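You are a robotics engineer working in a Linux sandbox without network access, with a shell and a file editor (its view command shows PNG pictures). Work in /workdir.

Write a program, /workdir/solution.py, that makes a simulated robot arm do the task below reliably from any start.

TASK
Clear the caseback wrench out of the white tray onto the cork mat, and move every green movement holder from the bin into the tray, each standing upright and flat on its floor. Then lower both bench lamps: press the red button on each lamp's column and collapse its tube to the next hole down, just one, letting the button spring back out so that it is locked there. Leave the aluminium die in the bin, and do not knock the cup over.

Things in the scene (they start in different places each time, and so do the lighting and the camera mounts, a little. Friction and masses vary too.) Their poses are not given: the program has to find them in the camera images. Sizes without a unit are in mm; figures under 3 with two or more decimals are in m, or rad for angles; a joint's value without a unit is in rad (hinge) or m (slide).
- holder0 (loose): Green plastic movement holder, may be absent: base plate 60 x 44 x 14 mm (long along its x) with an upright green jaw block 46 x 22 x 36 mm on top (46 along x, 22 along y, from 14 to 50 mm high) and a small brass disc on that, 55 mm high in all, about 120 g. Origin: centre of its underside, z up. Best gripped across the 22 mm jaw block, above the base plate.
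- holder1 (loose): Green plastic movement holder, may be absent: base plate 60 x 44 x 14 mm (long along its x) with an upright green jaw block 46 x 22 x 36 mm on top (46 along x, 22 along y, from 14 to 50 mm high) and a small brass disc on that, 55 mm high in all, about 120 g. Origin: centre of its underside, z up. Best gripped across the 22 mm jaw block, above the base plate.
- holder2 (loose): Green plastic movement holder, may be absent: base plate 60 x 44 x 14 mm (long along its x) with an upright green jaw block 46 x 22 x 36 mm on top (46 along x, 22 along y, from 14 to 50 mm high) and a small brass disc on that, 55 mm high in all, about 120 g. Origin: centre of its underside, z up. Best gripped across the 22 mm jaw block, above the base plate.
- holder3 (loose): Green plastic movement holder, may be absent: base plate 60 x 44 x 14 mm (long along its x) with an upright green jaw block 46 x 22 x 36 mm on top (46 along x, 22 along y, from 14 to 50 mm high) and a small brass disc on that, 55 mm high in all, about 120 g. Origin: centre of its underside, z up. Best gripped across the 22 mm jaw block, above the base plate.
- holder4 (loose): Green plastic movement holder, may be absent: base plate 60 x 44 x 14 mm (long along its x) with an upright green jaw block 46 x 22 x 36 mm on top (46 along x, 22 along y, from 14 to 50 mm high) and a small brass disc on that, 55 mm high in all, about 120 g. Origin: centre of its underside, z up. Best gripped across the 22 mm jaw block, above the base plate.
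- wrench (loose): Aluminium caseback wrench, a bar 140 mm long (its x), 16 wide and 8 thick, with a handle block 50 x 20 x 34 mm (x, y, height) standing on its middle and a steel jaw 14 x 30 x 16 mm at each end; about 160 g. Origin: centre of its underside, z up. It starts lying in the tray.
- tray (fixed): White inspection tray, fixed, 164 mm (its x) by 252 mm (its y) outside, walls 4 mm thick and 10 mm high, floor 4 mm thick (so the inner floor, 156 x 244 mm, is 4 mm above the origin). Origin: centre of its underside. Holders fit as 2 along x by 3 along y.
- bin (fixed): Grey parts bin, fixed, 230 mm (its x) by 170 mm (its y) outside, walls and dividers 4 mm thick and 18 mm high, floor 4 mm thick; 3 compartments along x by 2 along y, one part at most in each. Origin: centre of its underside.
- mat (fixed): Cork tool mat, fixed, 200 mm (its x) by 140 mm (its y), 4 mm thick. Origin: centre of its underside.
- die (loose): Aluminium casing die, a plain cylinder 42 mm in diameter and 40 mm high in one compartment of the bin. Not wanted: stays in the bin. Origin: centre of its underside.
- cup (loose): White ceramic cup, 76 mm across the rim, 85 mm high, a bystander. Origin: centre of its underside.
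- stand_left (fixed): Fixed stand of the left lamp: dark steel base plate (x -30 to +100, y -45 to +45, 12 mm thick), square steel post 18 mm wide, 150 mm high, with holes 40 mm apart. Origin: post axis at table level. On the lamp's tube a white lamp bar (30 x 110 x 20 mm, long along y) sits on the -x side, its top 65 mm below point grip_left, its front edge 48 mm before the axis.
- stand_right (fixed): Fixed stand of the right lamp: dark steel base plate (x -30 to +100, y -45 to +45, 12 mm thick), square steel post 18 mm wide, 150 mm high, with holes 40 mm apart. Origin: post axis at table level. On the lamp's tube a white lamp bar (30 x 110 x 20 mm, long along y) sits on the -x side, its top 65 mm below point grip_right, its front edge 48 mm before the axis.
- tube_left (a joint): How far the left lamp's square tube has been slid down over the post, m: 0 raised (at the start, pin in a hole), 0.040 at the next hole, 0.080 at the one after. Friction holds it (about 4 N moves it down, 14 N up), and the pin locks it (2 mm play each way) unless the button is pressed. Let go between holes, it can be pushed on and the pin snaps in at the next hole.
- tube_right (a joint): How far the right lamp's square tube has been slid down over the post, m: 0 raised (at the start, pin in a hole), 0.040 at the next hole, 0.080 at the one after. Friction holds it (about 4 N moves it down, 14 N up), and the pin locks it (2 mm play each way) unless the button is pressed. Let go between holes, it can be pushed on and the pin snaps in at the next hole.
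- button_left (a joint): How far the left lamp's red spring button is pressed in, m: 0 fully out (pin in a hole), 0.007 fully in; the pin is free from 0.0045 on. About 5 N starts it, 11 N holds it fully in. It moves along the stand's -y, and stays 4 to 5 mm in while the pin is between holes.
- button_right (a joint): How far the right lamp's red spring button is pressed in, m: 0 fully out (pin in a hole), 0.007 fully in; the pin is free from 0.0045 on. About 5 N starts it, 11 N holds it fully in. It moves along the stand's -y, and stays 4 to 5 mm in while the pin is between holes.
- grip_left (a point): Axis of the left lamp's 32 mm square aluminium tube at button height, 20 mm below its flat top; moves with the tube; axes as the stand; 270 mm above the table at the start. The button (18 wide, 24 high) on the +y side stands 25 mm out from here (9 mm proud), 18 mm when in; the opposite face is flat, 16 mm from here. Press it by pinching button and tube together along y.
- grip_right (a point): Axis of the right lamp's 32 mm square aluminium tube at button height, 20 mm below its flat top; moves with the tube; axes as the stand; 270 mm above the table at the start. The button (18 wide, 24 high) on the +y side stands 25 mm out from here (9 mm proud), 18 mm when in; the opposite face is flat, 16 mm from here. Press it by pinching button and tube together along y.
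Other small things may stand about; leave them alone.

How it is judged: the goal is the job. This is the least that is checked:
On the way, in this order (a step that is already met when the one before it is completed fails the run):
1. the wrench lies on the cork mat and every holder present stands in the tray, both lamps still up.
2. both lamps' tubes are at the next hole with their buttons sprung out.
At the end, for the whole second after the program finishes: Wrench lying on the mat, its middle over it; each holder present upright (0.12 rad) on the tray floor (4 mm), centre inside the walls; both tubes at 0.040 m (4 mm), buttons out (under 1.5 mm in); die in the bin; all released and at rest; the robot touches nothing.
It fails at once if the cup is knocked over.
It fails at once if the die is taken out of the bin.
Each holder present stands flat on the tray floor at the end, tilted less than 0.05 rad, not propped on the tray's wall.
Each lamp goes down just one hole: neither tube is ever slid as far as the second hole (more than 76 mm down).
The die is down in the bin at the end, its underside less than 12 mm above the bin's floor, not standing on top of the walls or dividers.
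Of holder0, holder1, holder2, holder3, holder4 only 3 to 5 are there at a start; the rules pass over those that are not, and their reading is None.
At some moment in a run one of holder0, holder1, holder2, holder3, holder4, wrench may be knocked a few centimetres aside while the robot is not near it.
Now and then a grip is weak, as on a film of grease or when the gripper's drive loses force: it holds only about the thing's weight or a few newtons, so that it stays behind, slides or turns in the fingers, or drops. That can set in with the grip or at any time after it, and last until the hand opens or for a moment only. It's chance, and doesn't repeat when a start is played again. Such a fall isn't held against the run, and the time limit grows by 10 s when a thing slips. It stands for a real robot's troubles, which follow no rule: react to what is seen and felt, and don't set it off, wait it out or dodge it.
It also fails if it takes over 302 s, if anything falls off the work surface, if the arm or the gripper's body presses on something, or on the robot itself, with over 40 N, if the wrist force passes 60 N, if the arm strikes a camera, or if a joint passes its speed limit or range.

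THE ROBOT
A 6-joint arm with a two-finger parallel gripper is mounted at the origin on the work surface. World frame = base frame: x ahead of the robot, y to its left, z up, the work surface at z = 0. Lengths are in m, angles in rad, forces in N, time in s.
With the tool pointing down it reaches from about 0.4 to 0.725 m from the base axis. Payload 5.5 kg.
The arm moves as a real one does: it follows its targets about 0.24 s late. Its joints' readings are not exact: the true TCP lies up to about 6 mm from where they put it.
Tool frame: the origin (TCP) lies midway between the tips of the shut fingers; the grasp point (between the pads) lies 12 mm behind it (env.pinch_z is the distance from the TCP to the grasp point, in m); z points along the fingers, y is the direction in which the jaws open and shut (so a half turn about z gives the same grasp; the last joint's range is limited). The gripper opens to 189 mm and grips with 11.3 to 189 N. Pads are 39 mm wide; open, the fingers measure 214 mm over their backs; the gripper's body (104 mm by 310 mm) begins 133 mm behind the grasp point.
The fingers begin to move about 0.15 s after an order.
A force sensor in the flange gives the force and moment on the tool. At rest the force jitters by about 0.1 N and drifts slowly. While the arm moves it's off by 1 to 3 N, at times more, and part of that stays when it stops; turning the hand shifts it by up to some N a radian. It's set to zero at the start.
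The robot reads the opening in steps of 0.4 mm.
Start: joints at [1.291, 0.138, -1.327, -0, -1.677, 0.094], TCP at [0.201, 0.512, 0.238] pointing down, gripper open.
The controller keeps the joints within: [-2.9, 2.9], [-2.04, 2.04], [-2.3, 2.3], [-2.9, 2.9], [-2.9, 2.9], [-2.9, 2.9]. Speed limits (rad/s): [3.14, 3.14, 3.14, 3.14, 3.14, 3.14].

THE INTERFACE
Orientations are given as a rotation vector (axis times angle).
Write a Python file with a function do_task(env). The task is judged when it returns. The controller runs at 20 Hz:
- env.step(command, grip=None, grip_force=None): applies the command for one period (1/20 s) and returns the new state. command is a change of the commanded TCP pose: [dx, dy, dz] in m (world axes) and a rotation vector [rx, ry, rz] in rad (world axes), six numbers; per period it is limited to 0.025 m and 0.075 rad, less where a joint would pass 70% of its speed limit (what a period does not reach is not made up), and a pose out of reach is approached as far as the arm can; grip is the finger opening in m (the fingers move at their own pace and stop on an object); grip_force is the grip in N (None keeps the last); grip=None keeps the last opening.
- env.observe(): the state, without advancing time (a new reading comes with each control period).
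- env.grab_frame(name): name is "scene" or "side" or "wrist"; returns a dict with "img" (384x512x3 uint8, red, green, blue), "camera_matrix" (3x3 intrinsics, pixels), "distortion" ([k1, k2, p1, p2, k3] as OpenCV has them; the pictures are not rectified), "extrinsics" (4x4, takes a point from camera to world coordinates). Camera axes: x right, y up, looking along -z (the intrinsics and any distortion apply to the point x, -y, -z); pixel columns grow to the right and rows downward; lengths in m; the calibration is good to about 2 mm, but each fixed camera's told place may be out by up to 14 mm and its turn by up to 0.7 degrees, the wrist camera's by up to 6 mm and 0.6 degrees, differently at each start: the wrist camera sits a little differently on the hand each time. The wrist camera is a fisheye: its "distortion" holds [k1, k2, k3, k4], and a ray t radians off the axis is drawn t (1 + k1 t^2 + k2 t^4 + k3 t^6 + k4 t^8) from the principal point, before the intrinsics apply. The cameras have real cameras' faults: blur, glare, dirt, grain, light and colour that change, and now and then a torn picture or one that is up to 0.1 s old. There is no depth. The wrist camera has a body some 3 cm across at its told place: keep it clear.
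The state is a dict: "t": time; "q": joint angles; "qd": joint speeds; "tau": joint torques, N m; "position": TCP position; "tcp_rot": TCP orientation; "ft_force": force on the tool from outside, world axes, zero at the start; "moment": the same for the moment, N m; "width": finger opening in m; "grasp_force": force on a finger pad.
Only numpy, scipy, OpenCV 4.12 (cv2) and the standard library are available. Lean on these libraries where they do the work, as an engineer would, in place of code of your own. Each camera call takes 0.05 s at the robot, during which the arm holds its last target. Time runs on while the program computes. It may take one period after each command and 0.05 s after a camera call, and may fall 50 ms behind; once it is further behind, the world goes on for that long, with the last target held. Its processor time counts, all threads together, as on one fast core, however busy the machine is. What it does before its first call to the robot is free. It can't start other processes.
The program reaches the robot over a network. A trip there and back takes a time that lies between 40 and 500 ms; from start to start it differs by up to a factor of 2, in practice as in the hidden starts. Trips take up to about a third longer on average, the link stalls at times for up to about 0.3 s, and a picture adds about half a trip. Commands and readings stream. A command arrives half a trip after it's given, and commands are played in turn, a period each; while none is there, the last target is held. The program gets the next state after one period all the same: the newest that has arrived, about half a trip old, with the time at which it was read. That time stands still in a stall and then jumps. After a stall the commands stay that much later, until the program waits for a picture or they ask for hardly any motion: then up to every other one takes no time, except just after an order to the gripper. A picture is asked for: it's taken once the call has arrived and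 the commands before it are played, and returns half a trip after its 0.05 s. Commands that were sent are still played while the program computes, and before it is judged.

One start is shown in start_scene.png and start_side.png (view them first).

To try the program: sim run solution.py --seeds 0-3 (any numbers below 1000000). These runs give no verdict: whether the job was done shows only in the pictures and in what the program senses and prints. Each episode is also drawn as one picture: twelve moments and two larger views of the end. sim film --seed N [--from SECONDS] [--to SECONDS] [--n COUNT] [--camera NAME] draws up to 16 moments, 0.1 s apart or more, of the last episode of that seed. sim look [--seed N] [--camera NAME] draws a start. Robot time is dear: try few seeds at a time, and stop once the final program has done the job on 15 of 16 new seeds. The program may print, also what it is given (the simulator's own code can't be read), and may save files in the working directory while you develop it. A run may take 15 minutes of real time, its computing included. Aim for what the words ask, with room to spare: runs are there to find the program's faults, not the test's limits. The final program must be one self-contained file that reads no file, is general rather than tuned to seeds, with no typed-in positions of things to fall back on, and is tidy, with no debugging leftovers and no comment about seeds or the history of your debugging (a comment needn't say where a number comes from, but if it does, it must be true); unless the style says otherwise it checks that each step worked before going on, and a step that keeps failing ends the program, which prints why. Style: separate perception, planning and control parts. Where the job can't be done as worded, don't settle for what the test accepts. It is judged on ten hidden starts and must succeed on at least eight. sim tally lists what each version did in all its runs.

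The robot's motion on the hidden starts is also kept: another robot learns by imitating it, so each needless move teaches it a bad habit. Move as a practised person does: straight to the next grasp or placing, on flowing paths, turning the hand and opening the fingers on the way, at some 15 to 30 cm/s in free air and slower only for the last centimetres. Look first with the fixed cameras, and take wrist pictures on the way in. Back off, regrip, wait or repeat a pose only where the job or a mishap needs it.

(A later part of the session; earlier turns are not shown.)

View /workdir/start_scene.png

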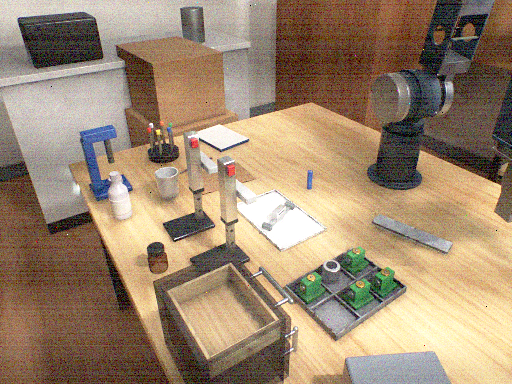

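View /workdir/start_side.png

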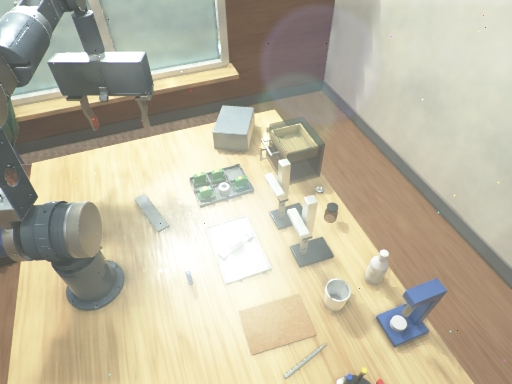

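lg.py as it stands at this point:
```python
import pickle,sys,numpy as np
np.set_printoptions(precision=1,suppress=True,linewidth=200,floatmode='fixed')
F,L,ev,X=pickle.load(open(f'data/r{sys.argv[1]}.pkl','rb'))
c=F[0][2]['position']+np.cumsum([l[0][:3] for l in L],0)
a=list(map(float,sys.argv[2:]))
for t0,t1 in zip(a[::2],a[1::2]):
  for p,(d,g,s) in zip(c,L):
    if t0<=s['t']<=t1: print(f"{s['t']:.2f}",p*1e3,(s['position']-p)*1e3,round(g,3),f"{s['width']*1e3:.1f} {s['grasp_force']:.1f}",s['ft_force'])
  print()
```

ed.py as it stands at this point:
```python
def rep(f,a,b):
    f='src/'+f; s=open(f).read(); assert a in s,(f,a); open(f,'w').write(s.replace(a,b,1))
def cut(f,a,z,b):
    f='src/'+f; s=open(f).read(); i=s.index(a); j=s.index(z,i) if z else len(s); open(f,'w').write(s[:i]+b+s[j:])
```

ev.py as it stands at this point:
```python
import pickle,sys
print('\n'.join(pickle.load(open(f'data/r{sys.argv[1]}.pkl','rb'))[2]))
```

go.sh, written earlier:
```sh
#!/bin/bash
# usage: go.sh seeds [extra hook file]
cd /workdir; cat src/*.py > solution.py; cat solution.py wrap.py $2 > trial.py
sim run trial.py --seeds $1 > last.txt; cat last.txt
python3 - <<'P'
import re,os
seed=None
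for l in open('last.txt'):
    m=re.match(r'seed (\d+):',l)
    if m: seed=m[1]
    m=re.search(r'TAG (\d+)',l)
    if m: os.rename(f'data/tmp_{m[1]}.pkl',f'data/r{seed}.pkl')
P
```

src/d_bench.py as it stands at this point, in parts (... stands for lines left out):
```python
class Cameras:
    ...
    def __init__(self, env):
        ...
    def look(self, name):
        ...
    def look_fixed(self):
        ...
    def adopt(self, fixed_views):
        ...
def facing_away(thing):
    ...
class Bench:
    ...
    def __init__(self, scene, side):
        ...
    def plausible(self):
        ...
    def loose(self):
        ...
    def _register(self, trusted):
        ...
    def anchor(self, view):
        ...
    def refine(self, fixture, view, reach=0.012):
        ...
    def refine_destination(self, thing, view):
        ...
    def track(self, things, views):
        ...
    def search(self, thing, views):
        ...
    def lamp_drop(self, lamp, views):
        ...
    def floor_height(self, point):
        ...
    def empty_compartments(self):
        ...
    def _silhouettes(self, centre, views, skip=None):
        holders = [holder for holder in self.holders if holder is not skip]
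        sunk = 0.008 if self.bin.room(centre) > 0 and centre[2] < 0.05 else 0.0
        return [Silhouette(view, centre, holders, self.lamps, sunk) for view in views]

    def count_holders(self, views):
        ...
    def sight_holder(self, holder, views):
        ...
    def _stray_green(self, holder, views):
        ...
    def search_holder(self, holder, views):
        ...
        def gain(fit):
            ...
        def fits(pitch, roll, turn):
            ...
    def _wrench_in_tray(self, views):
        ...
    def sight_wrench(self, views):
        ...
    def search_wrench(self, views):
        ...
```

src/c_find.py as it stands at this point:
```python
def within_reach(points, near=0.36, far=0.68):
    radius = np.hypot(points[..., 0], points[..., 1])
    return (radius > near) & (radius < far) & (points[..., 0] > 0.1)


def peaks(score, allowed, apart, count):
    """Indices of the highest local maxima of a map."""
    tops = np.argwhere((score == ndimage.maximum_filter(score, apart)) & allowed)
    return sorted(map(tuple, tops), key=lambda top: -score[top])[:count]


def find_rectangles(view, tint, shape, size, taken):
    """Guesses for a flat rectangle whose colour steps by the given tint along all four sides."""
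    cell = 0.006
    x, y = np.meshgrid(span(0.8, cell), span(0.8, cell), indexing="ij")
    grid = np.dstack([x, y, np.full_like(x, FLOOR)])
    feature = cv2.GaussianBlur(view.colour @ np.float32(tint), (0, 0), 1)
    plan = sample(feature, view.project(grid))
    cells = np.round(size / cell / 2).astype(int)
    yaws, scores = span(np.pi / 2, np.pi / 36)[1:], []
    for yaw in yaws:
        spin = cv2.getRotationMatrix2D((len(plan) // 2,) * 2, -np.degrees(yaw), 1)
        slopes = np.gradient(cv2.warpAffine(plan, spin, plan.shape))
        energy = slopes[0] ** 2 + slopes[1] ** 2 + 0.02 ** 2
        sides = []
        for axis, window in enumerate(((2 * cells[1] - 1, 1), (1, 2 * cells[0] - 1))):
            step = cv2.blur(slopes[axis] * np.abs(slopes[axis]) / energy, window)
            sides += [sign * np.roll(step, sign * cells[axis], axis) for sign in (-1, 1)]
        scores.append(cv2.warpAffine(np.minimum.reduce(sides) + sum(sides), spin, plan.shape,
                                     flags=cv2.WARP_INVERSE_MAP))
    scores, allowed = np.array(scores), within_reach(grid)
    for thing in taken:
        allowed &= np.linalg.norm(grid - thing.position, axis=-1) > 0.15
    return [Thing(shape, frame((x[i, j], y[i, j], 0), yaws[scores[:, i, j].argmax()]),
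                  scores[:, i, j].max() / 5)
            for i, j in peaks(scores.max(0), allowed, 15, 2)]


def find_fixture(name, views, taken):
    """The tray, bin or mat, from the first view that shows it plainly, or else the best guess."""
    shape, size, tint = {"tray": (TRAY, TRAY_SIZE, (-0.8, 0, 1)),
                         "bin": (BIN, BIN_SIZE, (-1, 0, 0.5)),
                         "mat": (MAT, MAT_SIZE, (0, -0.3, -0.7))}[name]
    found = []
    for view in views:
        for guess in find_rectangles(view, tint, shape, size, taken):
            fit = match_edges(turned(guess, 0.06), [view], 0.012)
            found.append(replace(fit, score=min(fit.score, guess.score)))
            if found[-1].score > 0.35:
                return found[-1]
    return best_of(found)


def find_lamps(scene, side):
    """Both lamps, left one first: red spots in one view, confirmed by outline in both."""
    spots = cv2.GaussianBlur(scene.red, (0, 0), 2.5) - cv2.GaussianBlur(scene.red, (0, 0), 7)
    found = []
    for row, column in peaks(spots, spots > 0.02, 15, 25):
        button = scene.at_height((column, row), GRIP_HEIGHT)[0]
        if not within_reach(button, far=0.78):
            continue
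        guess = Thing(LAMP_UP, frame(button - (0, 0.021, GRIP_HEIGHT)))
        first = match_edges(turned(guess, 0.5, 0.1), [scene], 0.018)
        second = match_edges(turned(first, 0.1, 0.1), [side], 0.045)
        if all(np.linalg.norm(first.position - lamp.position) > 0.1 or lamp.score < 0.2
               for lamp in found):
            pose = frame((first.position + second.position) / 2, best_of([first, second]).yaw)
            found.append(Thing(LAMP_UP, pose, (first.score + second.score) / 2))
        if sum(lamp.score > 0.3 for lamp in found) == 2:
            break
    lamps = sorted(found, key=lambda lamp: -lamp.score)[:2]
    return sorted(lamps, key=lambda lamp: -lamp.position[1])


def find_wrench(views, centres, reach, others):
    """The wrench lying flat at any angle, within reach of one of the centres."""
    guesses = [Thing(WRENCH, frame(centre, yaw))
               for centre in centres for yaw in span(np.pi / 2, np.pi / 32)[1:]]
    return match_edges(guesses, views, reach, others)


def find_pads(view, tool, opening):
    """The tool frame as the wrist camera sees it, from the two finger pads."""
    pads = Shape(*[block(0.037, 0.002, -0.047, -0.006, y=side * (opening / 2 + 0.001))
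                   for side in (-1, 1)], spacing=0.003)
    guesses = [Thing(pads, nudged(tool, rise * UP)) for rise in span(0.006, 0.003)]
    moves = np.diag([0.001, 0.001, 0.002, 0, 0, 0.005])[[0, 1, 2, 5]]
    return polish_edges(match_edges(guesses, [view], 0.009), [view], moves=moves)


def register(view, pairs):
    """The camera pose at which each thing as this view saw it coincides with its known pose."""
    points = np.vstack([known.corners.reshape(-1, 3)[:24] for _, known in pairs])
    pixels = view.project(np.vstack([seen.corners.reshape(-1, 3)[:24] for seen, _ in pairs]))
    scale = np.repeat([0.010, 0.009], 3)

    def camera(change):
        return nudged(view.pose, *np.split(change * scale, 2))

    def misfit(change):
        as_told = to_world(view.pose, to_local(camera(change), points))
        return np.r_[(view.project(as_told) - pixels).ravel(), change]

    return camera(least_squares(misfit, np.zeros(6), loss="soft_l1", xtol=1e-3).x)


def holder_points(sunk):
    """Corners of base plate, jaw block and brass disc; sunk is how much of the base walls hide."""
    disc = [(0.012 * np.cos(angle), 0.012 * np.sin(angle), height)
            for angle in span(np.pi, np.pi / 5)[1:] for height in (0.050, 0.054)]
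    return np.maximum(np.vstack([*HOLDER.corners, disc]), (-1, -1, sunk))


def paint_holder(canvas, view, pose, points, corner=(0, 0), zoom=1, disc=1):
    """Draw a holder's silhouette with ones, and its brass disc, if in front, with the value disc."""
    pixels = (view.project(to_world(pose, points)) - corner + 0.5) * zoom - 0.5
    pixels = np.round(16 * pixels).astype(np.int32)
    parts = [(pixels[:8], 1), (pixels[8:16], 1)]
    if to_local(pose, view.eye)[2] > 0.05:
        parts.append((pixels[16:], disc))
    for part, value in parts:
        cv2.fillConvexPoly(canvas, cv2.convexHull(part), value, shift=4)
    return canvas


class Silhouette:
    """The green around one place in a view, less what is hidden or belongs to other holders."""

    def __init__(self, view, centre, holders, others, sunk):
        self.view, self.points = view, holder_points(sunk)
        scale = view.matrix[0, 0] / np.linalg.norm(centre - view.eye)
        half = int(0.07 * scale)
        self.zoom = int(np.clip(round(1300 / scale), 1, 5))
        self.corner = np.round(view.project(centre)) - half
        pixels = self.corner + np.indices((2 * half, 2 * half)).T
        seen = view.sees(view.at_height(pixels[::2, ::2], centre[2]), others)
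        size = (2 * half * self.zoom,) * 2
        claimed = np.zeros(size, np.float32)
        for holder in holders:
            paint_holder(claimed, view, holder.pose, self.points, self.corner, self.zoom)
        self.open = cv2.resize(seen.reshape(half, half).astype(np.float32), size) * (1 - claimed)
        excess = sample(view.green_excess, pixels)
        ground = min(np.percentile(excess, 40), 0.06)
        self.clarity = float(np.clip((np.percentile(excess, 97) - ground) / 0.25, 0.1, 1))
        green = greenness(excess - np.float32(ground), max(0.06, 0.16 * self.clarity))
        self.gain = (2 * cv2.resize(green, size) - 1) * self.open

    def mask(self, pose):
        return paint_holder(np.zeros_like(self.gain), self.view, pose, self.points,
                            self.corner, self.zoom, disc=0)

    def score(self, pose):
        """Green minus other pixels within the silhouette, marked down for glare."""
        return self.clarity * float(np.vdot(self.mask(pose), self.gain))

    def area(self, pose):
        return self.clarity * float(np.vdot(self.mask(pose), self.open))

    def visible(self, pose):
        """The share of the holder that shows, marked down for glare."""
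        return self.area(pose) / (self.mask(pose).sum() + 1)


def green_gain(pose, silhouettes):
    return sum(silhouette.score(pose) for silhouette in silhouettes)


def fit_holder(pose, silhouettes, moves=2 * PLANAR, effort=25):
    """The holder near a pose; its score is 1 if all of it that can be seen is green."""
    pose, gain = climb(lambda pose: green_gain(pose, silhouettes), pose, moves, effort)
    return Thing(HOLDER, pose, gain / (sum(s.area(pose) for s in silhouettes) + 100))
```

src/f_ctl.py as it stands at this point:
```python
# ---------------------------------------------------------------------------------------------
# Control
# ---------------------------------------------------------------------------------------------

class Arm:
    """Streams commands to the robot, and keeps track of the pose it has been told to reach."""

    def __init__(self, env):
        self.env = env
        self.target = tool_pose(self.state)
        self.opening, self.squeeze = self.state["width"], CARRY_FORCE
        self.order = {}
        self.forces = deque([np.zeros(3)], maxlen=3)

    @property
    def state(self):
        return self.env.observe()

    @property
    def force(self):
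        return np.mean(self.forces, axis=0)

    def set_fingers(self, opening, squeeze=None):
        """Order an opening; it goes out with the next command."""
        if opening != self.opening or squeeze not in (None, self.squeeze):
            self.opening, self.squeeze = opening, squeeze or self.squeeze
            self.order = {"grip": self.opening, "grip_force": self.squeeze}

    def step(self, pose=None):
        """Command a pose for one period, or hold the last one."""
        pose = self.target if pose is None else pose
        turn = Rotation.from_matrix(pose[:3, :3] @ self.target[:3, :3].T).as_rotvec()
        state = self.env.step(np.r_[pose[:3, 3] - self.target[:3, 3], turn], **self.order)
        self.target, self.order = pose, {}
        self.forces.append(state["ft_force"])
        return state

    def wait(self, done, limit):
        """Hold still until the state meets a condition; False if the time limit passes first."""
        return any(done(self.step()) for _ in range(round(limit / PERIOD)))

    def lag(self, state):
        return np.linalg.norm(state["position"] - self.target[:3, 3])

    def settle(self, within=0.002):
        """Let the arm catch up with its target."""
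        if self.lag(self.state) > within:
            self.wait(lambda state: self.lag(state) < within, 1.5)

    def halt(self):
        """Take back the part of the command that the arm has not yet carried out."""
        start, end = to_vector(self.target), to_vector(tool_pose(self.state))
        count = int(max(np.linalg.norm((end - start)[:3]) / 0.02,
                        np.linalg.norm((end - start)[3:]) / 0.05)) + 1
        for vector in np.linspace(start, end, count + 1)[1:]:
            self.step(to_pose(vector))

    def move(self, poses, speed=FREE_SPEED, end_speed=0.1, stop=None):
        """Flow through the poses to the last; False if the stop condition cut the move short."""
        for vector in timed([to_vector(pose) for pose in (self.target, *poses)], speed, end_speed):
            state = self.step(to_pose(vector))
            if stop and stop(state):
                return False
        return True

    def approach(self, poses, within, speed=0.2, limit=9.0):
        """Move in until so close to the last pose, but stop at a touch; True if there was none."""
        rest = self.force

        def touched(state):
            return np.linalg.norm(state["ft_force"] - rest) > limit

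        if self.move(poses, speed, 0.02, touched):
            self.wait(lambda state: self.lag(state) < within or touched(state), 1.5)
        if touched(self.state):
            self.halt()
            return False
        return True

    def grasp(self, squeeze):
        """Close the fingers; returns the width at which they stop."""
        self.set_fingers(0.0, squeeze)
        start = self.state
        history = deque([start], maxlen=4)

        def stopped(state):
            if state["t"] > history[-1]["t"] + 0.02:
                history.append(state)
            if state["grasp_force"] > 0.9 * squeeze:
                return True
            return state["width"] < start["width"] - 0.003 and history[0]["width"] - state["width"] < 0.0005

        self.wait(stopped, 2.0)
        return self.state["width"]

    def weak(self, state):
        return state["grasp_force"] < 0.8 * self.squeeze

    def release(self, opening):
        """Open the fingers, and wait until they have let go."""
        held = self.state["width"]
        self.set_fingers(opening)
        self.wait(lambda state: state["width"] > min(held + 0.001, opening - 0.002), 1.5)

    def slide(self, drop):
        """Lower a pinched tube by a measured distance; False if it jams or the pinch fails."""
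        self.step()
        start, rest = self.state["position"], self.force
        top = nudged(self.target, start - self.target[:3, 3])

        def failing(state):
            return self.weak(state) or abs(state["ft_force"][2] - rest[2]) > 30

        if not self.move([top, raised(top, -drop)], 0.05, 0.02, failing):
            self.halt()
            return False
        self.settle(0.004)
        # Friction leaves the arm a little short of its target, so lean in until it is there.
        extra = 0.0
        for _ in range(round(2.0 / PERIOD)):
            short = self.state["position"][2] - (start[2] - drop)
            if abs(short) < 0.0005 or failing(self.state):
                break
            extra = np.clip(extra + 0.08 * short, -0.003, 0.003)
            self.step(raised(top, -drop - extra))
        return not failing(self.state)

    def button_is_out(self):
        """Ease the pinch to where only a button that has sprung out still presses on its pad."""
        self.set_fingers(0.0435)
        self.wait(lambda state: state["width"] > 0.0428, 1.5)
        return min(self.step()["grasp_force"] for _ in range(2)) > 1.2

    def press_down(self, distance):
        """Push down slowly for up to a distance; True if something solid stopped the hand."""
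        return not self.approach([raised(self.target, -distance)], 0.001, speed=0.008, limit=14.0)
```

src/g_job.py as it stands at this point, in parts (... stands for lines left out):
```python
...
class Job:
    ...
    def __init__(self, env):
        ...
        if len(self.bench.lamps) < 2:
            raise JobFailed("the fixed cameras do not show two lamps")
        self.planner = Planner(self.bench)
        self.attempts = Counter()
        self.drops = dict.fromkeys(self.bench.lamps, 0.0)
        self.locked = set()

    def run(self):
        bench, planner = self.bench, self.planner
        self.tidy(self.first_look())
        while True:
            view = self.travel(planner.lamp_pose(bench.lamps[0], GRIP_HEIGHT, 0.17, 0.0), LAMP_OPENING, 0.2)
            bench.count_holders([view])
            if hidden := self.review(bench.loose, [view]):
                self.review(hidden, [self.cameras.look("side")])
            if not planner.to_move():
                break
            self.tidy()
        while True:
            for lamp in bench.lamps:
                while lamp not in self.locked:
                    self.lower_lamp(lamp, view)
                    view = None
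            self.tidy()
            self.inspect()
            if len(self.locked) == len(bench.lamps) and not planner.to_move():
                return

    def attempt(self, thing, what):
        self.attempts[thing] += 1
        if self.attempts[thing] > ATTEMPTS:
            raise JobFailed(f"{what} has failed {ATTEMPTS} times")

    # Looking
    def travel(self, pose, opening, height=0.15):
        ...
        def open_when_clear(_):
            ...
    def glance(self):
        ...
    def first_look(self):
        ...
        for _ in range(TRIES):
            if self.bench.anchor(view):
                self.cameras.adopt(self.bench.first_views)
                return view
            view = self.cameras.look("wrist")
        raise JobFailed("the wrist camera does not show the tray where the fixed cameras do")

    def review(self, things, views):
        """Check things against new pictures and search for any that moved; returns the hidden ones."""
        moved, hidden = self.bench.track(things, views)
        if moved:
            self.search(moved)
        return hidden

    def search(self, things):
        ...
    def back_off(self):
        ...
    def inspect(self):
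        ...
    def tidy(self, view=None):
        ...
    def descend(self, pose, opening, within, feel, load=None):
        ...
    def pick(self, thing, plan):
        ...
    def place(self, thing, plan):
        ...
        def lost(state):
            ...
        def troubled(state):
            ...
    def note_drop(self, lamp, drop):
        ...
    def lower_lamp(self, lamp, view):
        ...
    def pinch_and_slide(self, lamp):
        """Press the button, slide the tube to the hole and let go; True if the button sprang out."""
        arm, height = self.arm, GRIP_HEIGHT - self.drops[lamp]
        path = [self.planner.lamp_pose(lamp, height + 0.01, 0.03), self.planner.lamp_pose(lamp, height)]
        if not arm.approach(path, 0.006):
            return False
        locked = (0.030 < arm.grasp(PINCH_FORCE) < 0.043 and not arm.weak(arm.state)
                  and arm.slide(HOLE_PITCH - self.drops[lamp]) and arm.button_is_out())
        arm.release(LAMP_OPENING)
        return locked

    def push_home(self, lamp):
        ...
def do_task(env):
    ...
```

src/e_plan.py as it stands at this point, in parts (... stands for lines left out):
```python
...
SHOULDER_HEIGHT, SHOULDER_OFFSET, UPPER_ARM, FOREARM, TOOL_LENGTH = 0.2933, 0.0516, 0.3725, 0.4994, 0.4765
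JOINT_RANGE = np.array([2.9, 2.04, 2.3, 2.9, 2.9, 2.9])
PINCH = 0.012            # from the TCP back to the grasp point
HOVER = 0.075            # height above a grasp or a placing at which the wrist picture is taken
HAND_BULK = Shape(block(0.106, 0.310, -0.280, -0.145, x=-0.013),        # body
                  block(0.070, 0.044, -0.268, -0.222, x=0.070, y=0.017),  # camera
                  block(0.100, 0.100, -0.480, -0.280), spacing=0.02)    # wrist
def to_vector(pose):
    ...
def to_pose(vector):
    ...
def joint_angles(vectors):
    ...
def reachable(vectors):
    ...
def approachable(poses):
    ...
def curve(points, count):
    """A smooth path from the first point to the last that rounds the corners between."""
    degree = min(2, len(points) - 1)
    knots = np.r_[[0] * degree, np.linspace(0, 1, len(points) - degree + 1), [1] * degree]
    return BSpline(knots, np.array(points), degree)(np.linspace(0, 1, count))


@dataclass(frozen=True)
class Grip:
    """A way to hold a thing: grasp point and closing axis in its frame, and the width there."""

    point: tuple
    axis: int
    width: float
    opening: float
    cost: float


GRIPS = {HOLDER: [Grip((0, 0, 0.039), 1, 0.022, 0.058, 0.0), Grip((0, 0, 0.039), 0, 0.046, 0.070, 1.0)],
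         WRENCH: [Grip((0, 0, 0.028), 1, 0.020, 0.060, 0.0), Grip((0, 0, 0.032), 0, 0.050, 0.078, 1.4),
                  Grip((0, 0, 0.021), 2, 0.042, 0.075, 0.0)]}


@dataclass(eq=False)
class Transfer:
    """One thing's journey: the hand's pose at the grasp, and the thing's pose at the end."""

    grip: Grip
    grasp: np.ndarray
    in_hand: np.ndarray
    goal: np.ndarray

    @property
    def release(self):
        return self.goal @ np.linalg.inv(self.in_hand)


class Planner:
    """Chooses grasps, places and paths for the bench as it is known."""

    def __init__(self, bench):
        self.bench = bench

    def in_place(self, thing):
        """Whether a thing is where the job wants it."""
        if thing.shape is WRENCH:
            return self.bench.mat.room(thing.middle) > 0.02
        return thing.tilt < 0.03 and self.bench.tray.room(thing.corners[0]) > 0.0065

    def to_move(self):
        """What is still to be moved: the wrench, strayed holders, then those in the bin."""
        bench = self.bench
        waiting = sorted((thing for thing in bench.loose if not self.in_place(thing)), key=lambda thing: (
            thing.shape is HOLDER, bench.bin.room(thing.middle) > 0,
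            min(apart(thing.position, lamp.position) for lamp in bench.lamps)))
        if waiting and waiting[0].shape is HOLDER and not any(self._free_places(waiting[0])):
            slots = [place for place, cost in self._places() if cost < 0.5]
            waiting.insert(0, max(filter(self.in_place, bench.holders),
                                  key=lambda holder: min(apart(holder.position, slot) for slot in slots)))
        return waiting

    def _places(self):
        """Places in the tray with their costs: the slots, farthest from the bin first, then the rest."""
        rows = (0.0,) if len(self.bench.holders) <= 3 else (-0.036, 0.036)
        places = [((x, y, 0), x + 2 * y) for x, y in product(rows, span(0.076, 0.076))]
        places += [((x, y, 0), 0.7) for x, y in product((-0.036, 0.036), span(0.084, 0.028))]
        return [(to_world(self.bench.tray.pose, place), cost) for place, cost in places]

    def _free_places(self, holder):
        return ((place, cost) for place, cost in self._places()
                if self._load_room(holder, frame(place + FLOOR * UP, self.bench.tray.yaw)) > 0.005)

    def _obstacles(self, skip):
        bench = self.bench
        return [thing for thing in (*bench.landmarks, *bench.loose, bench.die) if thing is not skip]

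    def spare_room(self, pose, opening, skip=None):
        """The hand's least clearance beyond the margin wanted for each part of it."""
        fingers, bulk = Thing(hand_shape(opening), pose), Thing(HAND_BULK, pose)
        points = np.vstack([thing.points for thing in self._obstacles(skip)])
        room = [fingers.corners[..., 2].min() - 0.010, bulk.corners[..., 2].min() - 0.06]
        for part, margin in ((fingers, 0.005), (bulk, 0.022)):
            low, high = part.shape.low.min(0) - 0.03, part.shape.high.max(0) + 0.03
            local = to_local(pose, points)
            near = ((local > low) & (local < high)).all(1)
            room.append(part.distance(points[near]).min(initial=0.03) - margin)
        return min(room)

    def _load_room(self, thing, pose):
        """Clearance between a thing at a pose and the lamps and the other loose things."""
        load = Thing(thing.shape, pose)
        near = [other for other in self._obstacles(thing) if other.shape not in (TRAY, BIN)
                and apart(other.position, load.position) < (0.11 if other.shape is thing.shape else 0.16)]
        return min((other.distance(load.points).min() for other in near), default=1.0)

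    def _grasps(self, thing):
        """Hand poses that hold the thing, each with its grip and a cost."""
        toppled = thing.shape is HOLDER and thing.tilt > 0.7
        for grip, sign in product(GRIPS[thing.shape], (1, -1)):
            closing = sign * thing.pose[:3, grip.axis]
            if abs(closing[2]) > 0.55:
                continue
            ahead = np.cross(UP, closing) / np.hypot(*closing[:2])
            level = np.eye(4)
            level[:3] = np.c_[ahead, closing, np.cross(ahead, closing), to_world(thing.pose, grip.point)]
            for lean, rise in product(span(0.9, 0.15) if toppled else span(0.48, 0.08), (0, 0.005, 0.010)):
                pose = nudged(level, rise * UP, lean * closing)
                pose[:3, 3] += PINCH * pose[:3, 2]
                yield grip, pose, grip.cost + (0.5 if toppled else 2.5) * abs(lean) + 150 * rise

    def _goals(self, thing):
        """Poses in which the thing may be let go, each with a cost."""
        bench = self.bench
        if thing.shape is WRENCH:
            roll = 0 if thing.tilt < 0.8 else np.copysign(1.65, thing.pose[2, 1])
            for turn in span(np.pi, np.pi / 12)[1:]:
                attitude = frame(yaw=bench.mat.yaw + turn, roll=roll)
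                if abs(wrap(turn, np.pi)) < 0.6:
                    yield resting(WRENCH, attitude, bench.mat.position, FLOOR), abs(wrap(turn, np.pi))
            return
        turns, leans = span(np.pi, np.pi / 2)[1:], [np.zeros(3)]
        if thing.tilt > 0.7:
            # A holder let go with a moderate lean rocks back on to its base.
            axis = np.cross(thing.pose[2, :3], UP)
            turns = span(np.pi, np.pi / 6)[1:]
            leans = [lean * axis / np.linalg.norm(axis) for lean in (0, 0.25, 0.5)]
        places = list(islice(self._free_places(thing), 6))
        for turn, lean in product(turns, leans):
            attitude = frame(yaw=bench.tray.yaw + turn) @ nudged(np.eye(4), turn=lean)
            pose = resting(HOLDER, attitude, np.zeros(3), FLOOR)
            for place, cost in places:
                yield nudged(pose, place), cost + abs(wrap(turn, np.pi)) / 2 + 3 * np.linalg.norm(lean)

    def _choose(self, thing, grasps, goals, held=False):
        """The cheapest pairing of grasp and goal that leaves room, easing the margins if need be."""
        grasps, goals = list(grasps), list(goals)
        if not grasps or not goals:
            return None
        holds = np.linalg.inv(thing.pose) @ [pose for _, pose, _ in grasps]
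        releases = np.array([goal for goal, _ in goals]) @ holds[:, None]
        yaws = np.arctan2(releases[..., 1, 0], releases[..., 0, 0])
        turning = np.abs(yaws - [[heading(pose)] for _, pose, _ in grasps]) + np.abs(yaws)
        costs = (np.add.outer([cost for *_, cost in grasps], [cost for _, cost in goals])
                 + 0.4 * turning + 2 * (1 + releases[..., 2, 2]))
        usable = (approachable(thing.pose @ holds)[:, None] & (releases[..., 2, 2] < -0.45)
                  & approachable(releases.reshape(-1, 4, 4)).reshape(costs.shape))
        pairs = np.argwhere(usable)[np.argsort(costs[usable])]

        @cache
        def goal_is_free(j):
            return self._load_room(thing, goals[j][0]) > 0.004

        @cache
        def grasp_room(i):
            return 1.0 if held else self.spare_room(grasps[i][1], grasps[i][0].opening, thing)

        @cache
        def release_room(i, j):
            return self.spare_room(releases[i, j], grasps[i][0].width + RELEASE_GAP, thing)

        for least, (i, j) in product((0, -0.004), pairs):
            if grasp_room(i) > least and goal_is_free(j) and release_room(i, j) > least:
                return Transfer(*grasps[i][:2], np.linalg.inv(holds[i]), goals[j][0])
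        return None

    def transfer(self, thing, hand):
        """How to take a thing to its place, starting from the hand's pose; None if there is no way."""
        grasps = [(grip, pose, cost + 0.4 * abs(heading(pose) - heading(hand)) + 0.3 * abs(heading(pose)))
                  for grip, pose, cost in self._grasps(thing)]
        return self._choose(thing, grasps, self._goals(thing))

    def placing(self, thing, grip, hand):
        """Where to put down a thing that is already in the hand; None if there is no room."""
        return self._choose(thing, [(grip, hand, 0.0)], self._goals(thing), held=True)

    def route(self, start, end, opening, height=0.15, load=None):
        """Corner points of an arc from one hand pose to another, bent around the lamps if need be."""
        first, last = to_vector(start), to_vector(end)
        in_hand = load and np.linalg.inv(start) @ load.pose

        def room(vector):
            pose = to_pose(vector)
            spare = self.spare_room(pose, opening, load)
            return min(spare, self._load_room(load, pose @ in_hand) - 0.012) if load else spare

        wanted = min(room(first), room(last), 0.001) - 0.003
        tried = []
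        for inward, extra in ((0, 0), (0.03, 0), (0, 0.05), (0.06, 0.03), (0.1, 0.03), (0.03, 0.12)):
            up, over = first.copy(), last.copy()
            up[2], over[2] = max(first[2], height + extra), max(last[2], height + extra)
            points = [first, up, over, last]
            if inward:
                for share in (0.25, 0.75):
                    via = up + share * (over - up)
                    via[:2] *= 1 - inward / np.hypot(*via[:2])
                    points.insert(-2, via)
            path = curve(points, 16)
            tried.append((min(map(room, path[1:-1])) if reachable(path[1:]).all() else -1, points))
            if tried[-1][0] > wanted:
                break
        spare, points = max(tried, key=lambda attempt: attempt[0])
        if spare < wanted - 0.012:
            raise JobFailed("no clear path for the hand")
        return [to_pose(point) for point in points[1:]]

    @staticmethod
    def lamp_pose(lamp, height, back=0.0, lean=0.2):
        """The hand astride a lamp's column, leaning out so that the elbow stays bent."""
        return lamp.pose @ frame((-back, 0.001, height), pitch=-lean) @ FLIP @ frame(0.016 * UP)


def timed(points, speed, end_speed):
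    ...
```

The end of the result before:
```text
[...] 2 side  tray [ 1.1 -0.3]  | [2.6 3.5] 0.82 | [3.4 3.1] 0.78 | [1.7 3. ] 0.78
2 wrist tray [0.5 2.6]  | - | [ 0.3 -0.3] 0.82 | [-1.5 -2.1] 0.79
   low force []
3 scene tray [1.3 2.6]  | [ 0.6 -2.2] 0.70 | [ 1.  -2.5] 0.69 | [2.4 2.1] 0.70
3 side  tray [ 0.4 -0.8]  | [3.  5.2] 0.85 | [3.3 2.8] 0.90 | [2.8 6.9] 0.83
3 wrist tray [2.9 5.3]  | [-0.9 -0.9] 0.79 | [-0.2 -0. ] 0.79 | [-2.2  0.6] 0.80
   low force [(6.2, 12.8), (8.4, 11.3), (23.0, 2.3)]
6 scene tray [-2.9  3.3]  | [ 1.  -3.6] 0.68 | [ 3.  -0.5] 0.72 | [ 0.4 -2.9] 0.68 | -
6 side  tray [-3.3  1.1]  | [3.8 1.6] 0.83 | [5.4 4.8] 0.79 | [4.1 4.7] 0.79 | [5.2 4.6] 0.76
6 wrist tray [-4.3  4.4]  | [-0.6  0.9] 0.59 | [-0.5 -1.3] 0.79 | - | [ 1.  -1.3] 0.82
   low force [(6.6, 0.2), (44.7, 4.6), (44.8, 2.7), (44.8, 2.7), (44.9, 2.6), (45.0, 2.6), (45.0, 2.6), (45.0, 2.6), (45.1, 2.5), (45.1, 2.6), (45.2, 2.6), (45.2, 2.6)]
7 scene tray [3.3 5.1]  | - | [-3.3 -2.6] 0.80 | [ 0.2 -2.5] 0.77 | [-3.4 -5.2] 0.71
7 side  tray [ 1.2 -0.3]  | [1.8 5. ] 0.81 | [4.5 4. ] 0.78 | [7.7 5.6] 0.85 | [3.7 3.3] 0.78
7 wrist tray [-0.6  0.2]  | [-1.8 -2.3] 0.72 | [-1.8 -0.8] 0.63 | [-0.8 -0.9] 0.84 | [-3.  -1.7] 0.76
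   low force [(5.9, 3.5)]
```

```bash
cd /workdir; python3 lg.py 3 8.2 8.7; python3 - <<'E'
from ed import *
rep('d_bench.py',"centre[2] < 0.05 else 0.0","centre[2] < 0.05 else 0.004")
rep('c_find.py',"sunk is how much of the base walls hide","walls or shadow hide the base up to sunk")
cut('f_ctl.py',"            if state[\"grasp_force\"] > 0.9","        self.wait(stopped",'''            widths = [past["width"] for past in history]
            if state["grasp_force"] > 0.9 * squeeze:
                return widths[-2] - widths[-1] < 0.003
            return widths[-1] < start["width"] - 0.003 and widths[0] - widths[-1] < 0.0005

''')
rep('f_ctl.py',"deque([start], maxlen=4)","deque([start] * 4, maxlen=4)")
cut('g_job.py',"    def run(self)","    def attempt",'''    def run(self):
        self.tidy(self.first_look())
        view = self.look_over_tray()
        while self.planner.to_move():
            self.tidy()
            view = self.look_over_tray()
        while len(self.locked) < len(self.bench.lamps) or self.planner.to_move():
            for lamp in self.bench.lamps:
                while lamp not in self.locked:
                    self.lower_lamp(lamp, view)
                    view = None
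            self.tidy()
            self.inspect()

''')
rep('g_job.py',"    def review(",'''    def look_over_tray(self):
        """On the way to the first lamp, check the wrench, the holders and the emptied bin."""
        bench = self.bench
        view = self.travel(self.planner.lookout(), LAMP_OPENING, 0.2)
        bench.count_holders([view])
        if hidden := self.review(bench.loose, [view]):
            self.review(hidden, self.cameras.look_fixed())
        return view

    def review(''')
rep('e_plan.py',"    @staticmethod\n",'''    def lookout(self):
        """A pose in front of the first lamp from which the fingers hide none of the tray."""
        lamp, tray = self.bench.lamps[0], self.bench.tray
        return to_pose([tray.position[0] - 0.045, lamp.position[1], 0.25, tray.yaw, 0, 0])

    @staticmethod
''')
cut('g_job.py',"        path = [self.planner.lamp_pose(lamp, height + 0.01","        if not arm.approach(path",'''        back = 0.6 * apart(arm.target[:3, 3], lamp.position)
        path = [self.planner.lamp_pose(lamp, height + 0.01, back), self.planner.lamp_pose(lamp, height)]
''')
E
cat > hook_drop.py <<'E'
_rng=np.random.default_rng(); _st=dict(n=0,at=None,left=0,count=0)
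def _hook(s,k):
    g=k.get('grip',s.g); st=s.e.observe()
    if _st['left']:
        _st['left']-=1
        return dict(grip=0.0) if _st['left']==0 else k
    if k.get('grip')==0 and st['position'][2]<0.1:
        _st['count']+=1; _st['n']=0; _st['at']=int(_rng.integers(16,36)) if _st['count']%2==1 and _st['count']<10 else None
    _st['n']+=1
    if _st['at'] and _st['n']==_st['at'] and g==0:
        _st['left']=3; s.ev.append(f"{st['t']:.2f} HOOK drop"); return dict(grip=st['width']+0.006)
    return k
E
./go.sh 10-12 hook_drop.py; for i in 10 11 12; do echo == $i; python3 ev.py $i | grep -E "HOOK|search|halt|=> False|transfer.*None|Job.pick|grasp"; done
```

```text
8.22 [ 516.2 -326.2   95.0] [-6.8 44.9 37.8] 0.0 19.9 15.0 [ 0.1 -2.5 -0.6]
8.28 [ 516.2 -326.2   95.0] [-5.6 32.9 32.1] 0.0 19.9 15.0 [ 0.3 -2.7 -0.4]
8.32 [ 516.2 -326.2   95.0] [-4.9 25.8 27.5] 0.0 19.9 15.0 [ 0.0 -3.2 -1.4]
8.38 [ 516.2 -326.2   95.0] [-4.0 18.7 22.0] 0.0 19.9 11.3 [ 0.2 -3.6 -1.3]
8.43 [ 516.2 -326.2   95.0] [-3.1 13.2 16.8] 0.0 19.9 15.0 [ 0.5 -3.8 -2.1]
8.47 [ 516.2 -326.2   95.0] [-2.3  9.2 12.3] 0.0 19.9 15.0 [ 0.4 -2.8 -2.3]

seed 10: ran (59.03 s, 5.19 s of it while the program computed)
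  peaks (forces smoothed over 0.04 s; joint_speed as a share of its limit): {'wrist_N': 12.96, 'joint_speed': 0.49}
  printed:
    Stopped: finding a safe way to move a holder has failed 6 times
    TAG 10512338 holders 3 picks 7 searches 9 halts 0
seed 11: ran (63.58 s, 5.07 s of it while the program computed)
  peaks (forces smoothed over 0.04 s; joint_speed as a share of its limit): {'wrist_N': 23.18, 'joint_speed': 0.49}
  printed:
    Stopped: finding a safe way to move a holder has failed 6 times
    TAG 10414619 holders 3 picks 8 searches 9 halts 1
seed 12: ran (85.6 s, 7.66 s of it while the program computed)
  peaks (forces smoothed over 0.04 s; joint_speed as a share of its limit): {'wrist_N': 26.42, 'joint_speed': 0.49}
  printed:
    Stopped: finding a safe way to move a holder has failed 6 times
    TAG 10532283 holders 4 picks 9 searches 10 halts 0
seed 10 drawn, picture: /workdir/pics/film_19_10.png
seed 11 drawn, picture: /workdir/pics/film_19_11.png
seed 12 drawn, picture: /workdir/pics/film_19_12.png
3 run
== 10
6.58 f3 Arm.grasp [15.0000] => 0.0499  cpu0.01
6.58 f3 Job.pick [W(511.2,-3.5,4 y1.01 t0.00|0.31) ax0 [0.513, -0.004, 0.024, -0.56, -0.16, 0.0]->[0.497, -0.298, 0.024, 1.512, -0.16, 0.0]] => True  cpu0.04
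7.18 HOOK drop
9.84 f6 Bench.search [W(506.6,-62.2,105 y1.40 t0.01|0.31) [  ]] => None [W(513.0,-47.3,4 y1.27 t0.00|0.27) [  ]] cpu0.65
13.16 f7 Arm.grasp [15.0000] => 0.0503  cpu0.01
13.16 f7 Job.pick [W(513.0,-47.3,4 y1.27 t0.00|0.27) ax0 [0.513, -0.047, 0.024, -0.298, 0.0, 0.0]->[0.497, -0.3, 0.024, -1.63, 0.0, 0.0]] => True  cpu0.03
21.88 f9 Arm.grasp [15.0000] => 0.0218  cpu0.01
21.88 f9 Job.pick [H(510.2,228.2,4 y0.13 t0.00|0.00) ax1 [0.51, 0.228, 0.031, 0.131, 0.0, 0.0]->[0.508, -0.121, 0.031, -0.084, 0.0, 0.0]] => True  cpu0.03
22.68 HOOK drop
24.62 f12 Bench.search [H(514.7,75.1,123 y0.03 t0.01|0.00) [  ]] => None [H(515.1,112.4,0 y-0.02 t0.00|0.70) [  ]] cpu0.39
27.54 f13 Arm.grasp [15.0000] => 0.0218  cpu0.01
27.54 f13 Job.pick [H(512.9,110.7,0 y-0.01 t0.00|0.70) ax1 [0.513, 0.111, 0.027, -0.015, 0.0, 0.0]->[0.508, -0.121, 0.031, -0.084, 0.0, 0.0]] => True  cpu0.03
35.39 f15 Arm.grasp [15.0000] => 0.0218  cpu0.01
35.39 f15 Job.pick [H(575.3,316.3,4 y0.06 t0.00|0.00) ax1 [0.575, 0.316, 0.031, 0.063, 0.0, 0.0]->[0.51, -0.051, 0.031, -0.08, 0.0, 0.0]] => True  cpu0.03
36.54 HOOK drop
38.52 f18 Bench.search [H(536.4,78.3,126 y-0.03 t0.00|0.00) [  ]] => None [H(552.0,113.9,0 y-0.11 t0.00|0.70) [  ]] cpu0.31
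41.48 f19 Arm.grasp [15.0000] => 0.0218  cpu0.01
41.48 f19 Job.pick [H(550.3,113.1,0 y-0.09 t0.00|0.70) ax1 [0.551, 0.113, 0.027, -0.088, -0.08, -0.0]->[0.511, -0.051, 0.031, -0.08, -0.08, 0.0]] => True  cpu0.03
48.32 f21 Arm.grasp [15.0000] => 0.0218  cpu0.01
48.32 f21 Job.pick [H(439.6,213.9,4 y0.12 t0.00|0.00) ax1 [0.44, 0.214, 0.031, 0.118, 0.0, 0.0]->[0.516, 0.03, 0.031, -0.084, 0.0, 0.0]] => True  cpu0.03
49.12 HOOK drop
52.04 f24 Bench.search [H(487.6,99.0,119 y-0.01 t0.00|0.00) [  ]] => None [H(479.1,81.3,33 y-0.01 t1.90|0.74) [  ]] cpu0.35
52.17 f24 Planner.transfer [H(479.1,81.3,33 y-0.01 t1.90|0.74) ] => None  cpu0.14
53.11 f27 Bench.search [H(479.1,81.3,33 y-0.01 t1.90|0.74) [  ]] => None [H(480.4,81.3,35 y-0.02 t1.94|0.75) [  ]] cpu0.35
53.22 f27 Planner.transfer [H(480.4,81.3,35 y-0.02 t1.94|0.75) ] => None  cpu0.12
54.25 f30 Bench.search [H(480.4,81.3,35 y-0.02 t1.94|0.75) [  ]] => None [H(479.8,81.5,34 y-0.02 t1.94|0.75) [  ]] cpu0.38
54.39 f30 Planner.transfer [H(479.8,81.5,34 y-0.02 t1.94|0.75) ] => None  cpu0.14
55.34 f33 Bench.search [H(479.8,81.5,34 y-0.02 t1.94|0.75) [  ]] => None [H(479.7,81.4,34 y-0.02 t1.92|0.75) [  ]] cpu0.32
55.48 f33 Planner.transfer [H(479.7,81.4,34 y-0.02 t1.92|0.75) ] => None  cpu0.13
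56.38 f36 Bench.search [H(479.7,81.4,34 y-0.02 t1.92|0.75) [  ]] => None [H(480.1,81.9,35 y-0.01 t1.94|0.75) [  ]] cpu0.34
56.50 f36 Planner.transfer [H(480.1,81.9,35 y-0.01 t1.94|0.75) ] => None  cpu0.12
57.50 f39 Bench.search [H(480.1,81.9,35 y-0.01 t1.94|0.75) [  ]] => None [H(479.2,81.3,33 y-0.02 t1.90|0.74) [  ]] cpu0.35
57.62 f39 Planner.transfer [H(479.2,81.3,33 y-0.02 t1.90|0.74) ] => None  cpu0.14
== 11
6.71 f3 Arm.grasp [15.0000] => 0.0199  cpu0.01
6.71 f3 Job.pick [W(485.8,-65.5,4 y0.48 t0.00|0.24) ax1 [0.486, -0.065, 0.02, 0.476, 0.0, 0.0]->[0.53, -0.314, 0.02, 0.006, 0.0, 0.0]] => True  cpu0.04
7.12 HOOK drop
9.43 f6 Bench.search [W(491.5,-97.2,94 y0.42 t0.00|0.24) [  ]] => None [W(486.2,-77.9,4 y0.49 t0.00|0.24) [  ]] cpu0.65
12.30 f7 Arm.grasp [15.0000] => 0.0199  cpu0.01
12.30 f7 Job.pick [W(486.3,-76.9,4 y0.49 t0.00|0.24) ax1 [0.486, -0.077, 0.02, 0.489, 0.0, 0.0]->[0.53, -0.314, 0.02, 0.006, 0.0, 0.0]] => True  cpu0.03
20.62 f9 Arm.grasp [15.0000] => 0.0218  cpu0.01
20.62 f9 Job.pick [H(555.6,253.0,4 y-0.14 t0.00|0.00) ax1 [0.556, 0.253, 0.031, -0.14, 0.0, 0.0]->[0.477, -0.106, 0.031, -0.104, 0.0, 0.0]] => True  cpu0.04
21.23 HOOK drop
23.26 f12 Bench.search [H(540.6,161.0,114 y-0.13 t0.01|0.00) [  ]] => None [H(539.9,179.5,0 y2.68 t0.00|0.72) [  ]] cpu0.33
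26.12 f13 Arm.grasp [15.0000] => 0.0218  cpu0.01
26.12 f13 Job.pick [H(540.5,180.2,0 y2.70 t0.00|0.72) ax1 [0.54, 0.18, 0.027, -0.437, 0.0, 0.0]->[0.477, -0.106, 0.031, -0.104, 0.0, 0.0]] => True  cpu0.03
34.04 f15 Arm.grasp [15.0000] => 0.0218  cpu0.01
34.04 f15 Job.pick [H(567.3,343.8,4 y-0.05 t0.00|0.00) ax1 [0.567, 0.344, 0.031, -0.054, 0.0, 0.0]->[0.484, -0.029, 0.031, -0.102, 0.0, 0.0]] => True  cpu0.03
35.12 HOOK drop
37.79 f18 Bench.search [H(518.0,121.2,124 y-0.08 t0.00|0.00) [  ]] => None [H(535.0,133.4,0 y-3.09 t0.00|0.72) [  ]] cpu0.33
40.92 f19 Arm.grasp [15.0000] => 0.0218  cpu0.01
40.92 f19 Job.pick [H(536.1,134.1,0 y-3.11 t0.00|0.72) ax1 [0.536, 0.134, 0.027, 0.033, 0.0, 0.0]->[0.484, -0.029, 0.031, -0.102, 0.0, 0.0]] => True  cpu0.03
48.29 f21 Arm.grasp [15.0000] => 0.0218  cpu0.01
48.29 f21 Job.pick [H(496.5,345.8,4 y-0.08 t0.00|0.00) ax1 [0.496, 0.346, 0.031, -0.084, 0.0, 0.0]->[0.493, 0.043, 0.031, -0.102, 0.0, 0.0]] => True  cpu0.03
48.84 HOOK drop
50.90 f24 Bench.search [H(500.3,268.7,112 y-0.09 t0.01|0.00) [  ]] => None [H(475.0,239.0,47 y2.84 t2.24|0.83) [  ]] cpu0.35
51.01 f24 Planner.transfer [H(475.0,239.0,47 y2.84 t2.24|0.83) ] => None  cpu0.12
52.04 f27 Bench.search [H(475.0,239.0,47 y2.84 t2.24|0.83) [  ]] => None [H(476.0,240.3,49 y2.76 t2.27|0.85) [  ]] cpu0.34
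56.77 f28 Arm.halt [] => None  cpu0.00
56.77 f28 Arm.approach [[] 0.0030] => False  cpu0.01
58.73 f31 Bench.search [H(476.0,240.3,49 y2.76 t2.27|0.85) [  ]] => None [H(487.7,279.5,42 y-0.15 t1.89|0.88) [  ]] cpu0.35
58.73 f31 Job.pick [H(476.0,240.3,49 y2.76 t2.27|0.85) ax0 [0.488, 0.259, 0.025, -2.057, -0.744, 0.161]->[0.459, 0.064, 0.043, -1.532, 1.026, 0.143]] => False  cpu0.40
58.83 f31 Planner.transfer [H(487.7,279.5,42 y-0.15 t1.89|0.88) ] => None  cpu0.11
59.85 f34 Bench.search [H(487.7,279.5,42 y-0.15 t1.89|0.88) [  ]] => None [H(488.0,279.5,42 y-0.15 t1.91|0.88) [  ]] cpu0.35
59.97 f34 Planner.transfer [H(488.0,279.5,42 y-0.15 t1.91|0.88) ] => None  cpu0.13
61.00 f37 Bench.search [H(488.0,279.5,42 y-0.15 t1.91|0.88) [  ]] => None [H(487.8,279.2,42 y-0.14 t1.90|0.88) [  ]] cpu0.37
61.09 f37 Planner.transfer [H(487.8,279.2,42 y-0.14 t1.90|0.88) ] => None  cpu0.11
62.08 f40 Bench.search [H(487.8,279.2,42 y-0.14 t1.90|0.88) [  ]] => None [H(487.2,279.7,41 y-0.14 t1.89|0.88) [  ]] cpu0.35
62.23 f40 Planner.transfer [H(487.2,279.7,41 y-0.14 t1.89|0.88) ] => None  cpu0.13
== 12
6.32 f3 Arm.grasp [15.0000] => 0.0499  cpu0.01
6.32 f3 Job.pick [W(495.1,52.0,4 y0.90 t0.00|0.25) ax0 [0.495, 0.052, 0.024, -0.675, 0.0, 0.0]->[0.31, 0.252, 0.024, -1.275, 0.0, 0.0]] => True  cpu0.05
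7.41 HOOK drop
10.50 f6 Bench.search [W(353.3,208.7,124 y0.42 t0.00|0.25) [  ]] => None [W(372.0,178.7,0 y0.38 t0.00|0.24) [  ]] cpu0.74
14.62 f7 Arm.grasp [15.0000] => 0.0203  cpu0.01
14.62 f7 Job.pick [W(368.4,179.5,0 y0.49 t0.00|0.24) ax1 [0.368, 0.18, 0.016, 0.492, 0.0, 0.0]->[0.31, 0.252, 0.02, 0.296, 0.0, 0.0]] => True  cpu0.03
21.72 f9 Arm.grasp [15.0000] => 0.0218  cpu0.01
21.72 f9 Job.pick [H(566.5,220.0,4 y-0.10 t0.00|0.00) ax1 [0.566, 0.22, 0.031, -0.102, 0.0, 0.0]->[0.447, -0.073, 0.031, -0.08, 0.0, 0.0]] => True  cpu0.03
22.82 HOOK drop
25.10 f12 Bench.search [H(485.9,11.4,123 y-0.09 t0.00|0.00) [  ]] => None [H(502.5,78.2,29 y-2.89 t1.73|0.87) [  ]] cpu0.32
31.67 f13 Arm.grasp [15.0000] => 0.0464  cpu0.01
31.67 f13 Job.pick [H(502.5,78.2,29 y-2.89 t1.73|0.87) ax0 [0.495, 0.109, 0.023, -1.354, -0.599, 0.055]->[0.448, -0.07, 0.041, -1.636, 0.881, 0.018]] => True  cpu0.07
44.48 f15 Arm.grasp [15.0000] => 0.0464  cpu0.01
44.48 f15 Job.pick [H(502.5,78.2,29 y-2.89 t1.73|0.87) ax0 [0.496, 0.108, 0.024, -1.365, -0.749, 0.061]->[0.448, -0.078, 0.035, -1.646, 0.981, 0.0]] => True  cpu0.06
45.55 HOOK drop
47.85 f18 Bench.search [H(463.9,-13.8,122 y-3.08 t0.85|0.87) [  ]] => None [H(421.3,-66.5,32 y-1.54 t1.98|0.88) [  ]] cpu0.35
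47.98 f18 Planner.transfer [H(421.3,-66.5,32 y-1.54 t1.98|0.88) ] => None  cpu0.13
52.29 f19 Arm.grasp [15.0000] => 0.0218  cpu0.01
52.29 f19 Job.pick [H(497.2,228.9,4 y-0.15 t0.00|0.00) ax1 [0.497, 0.229, 0.031, -0.145, 0.0, 0.0]->[0.519, -0.083, 0.031, -0.075, 0.0, 0.0]] => True  cpu0.03
56.25 f20 Planner.transfer [H(421.3,-66.5,32 y-1.54 t1.98|0.88) ] => None  cpu0.20
60.46 f21 Arm.grasp [15.0000] => 0.0218  cpu0.01
60.46 f21 Job.pick [H(578.4,310.0,4 y-0.07 t0.00|0.00) ax1 [0.578, 0.31, 0.031, -0.072, 0.0, 0.0]->[0.453, -0.002, 0.031, -0.078, 0.0, 0.0]] => True  cpu0.03
60.73 HOOK drop
63.01 f24 Bench.search [H(569.9,292.5,65 y-0.07 t0.00|0.00) [  ]] => None [H(576.7,306.1,4 y-0.02 t0.00|0.91) [  ]] cpu0.37
63.12 f24 Planner.transfer [H(421.3,-66.5,32 y-1.54 t1.98|0.88) ] => None  cpu0.14
66.08 f25 Arm.grasp [15.0000] => 0.0218  cpu0.01
66.08 f25 Job.pick [H(574.4,304.2,4 y-0.06 t0.00|0.91) ax1 [0.574, 0.304, 0.031, -0.056, 0.0, 0.0]->[0.453, -0.002, 0.031, -0.078, 0.0, 0.0]] => True  cpu0.03
70.07 f26 Planner.transfer [H(421.3,-66.5,32 y-1.54 t1.98|0.88) ] => None  cpu0.13
74.09 f27 Arm.grasp [15.0000] => 0.0218  cpu0.01
74.09 f27 Job.pick [H(501.9,322.8,4 y-0.06 t0.00|0.00) ax1 [0.502, 0.323, 0.031, -0.058, 0.0, 0.0]->[0.525, -0.004, 0.031, -0.082, 0.0, 0.0]] => True  cpu0.03
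74.99 HOOK drop
77.31 f30 Bench.search [H(518.7,160.5,125 y-0.07 t0.01|0.00) [  ]] => None [H(520.9,175.2,29 y-0.02 t1.88|0.82) [  ]] cpu0.34
77.44 f30 Planner.transfer [H(520.9,175.2,29 y-0.02 t1.88|0.82) ] => None  cpu0.15
77.57 f30 Planner.transfer [H(421.3,-66.5,32 y-1.54 t1.98|0.88) ] => None  cpu0.13
78.63 f33 Bench.search [H(520.9,175.2,29 y-0.02 t1.88|0.82) [  ]] => None [H(521.3,175.6,29 y-0.01 t1.88|0.81) [  ]] cpu0.34
78.75 f33 Planner.transfer [H(521.3,175.6,29 y-0.01 t1.88|0.81) ] => None  cpu0.16
78.86 f33 Planner.transfer [H(421.3,-66.5,32 y-1.54 t1.98|0.88) ] => None  cpu0.13
79.89 f36 Bench.search [H(521.3,175.6,29 y-0.01 t1.88|0.81) [  ]] => None [H(520.8,175.0,29 y-0.02 t1.88|0.81) [  ]] cpu0.34
80.07 f36 Planner.transfer [H(520.8,175.0,29 y-0.02 t1.88|0.81) ] => None  cpu0.15
80.18 f36 Planner.transfer [H(421.3,-66.5,32 y-1.54 t1.98|0.88) ] => None  cpu0.12
81.21 f39 Bench.search [H(520.8,175.0,29 y-0.02 t1.88|0.81) [  ]] => None [H(521.5,175.1,29 y-0.03 t1.88|0.82) [  ]] cpu0.35
81.36 f39 Planner.transfer [H(521.5,175.1,29 y-0.03 t1.88|0.82) ] => None  cpu0.15
81.49 f39 Planner.transfer [H(421.3,-66.5,32 y-1.54 t1.98|0.88) ] => None  cpu0.12
82.53 f42 Bench.search [H(521.5,175.1,29 y-0.03 t1.88|0.82) [  ]] => None [H(521.2,174.9,29 y-0.02 t1.88|0.82) [  ]] cpu0.31
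82.67 f42 Planner.transfer [H(521.2,174.9,29 y-0.02 t1.88|0.82) ] => None  cpu0.16
82.82 f42 Planner.transfer [H(421.3,-66.5,32 y-1.54 t1.98|0.88) ] => None  cpu0.13
83.88 f45 Bench.search [H(521.2,174.9,29 y-0.02 t1.88|0.82) [  ]] => None [H(521.4,174.7,29 y-0.02 t1.88|0.82) [  ]] cpu0.35
84.06 f45 Planner.transfer [H(521.4,174.7,29 y-0.02 t1.88|0.82) ] => None  cpu0.15
84.18 f45 Planner.transfer [H(421.3,-66.5,32 y-1.54 t1.98|0.88) ] => None  cpu0.13
```

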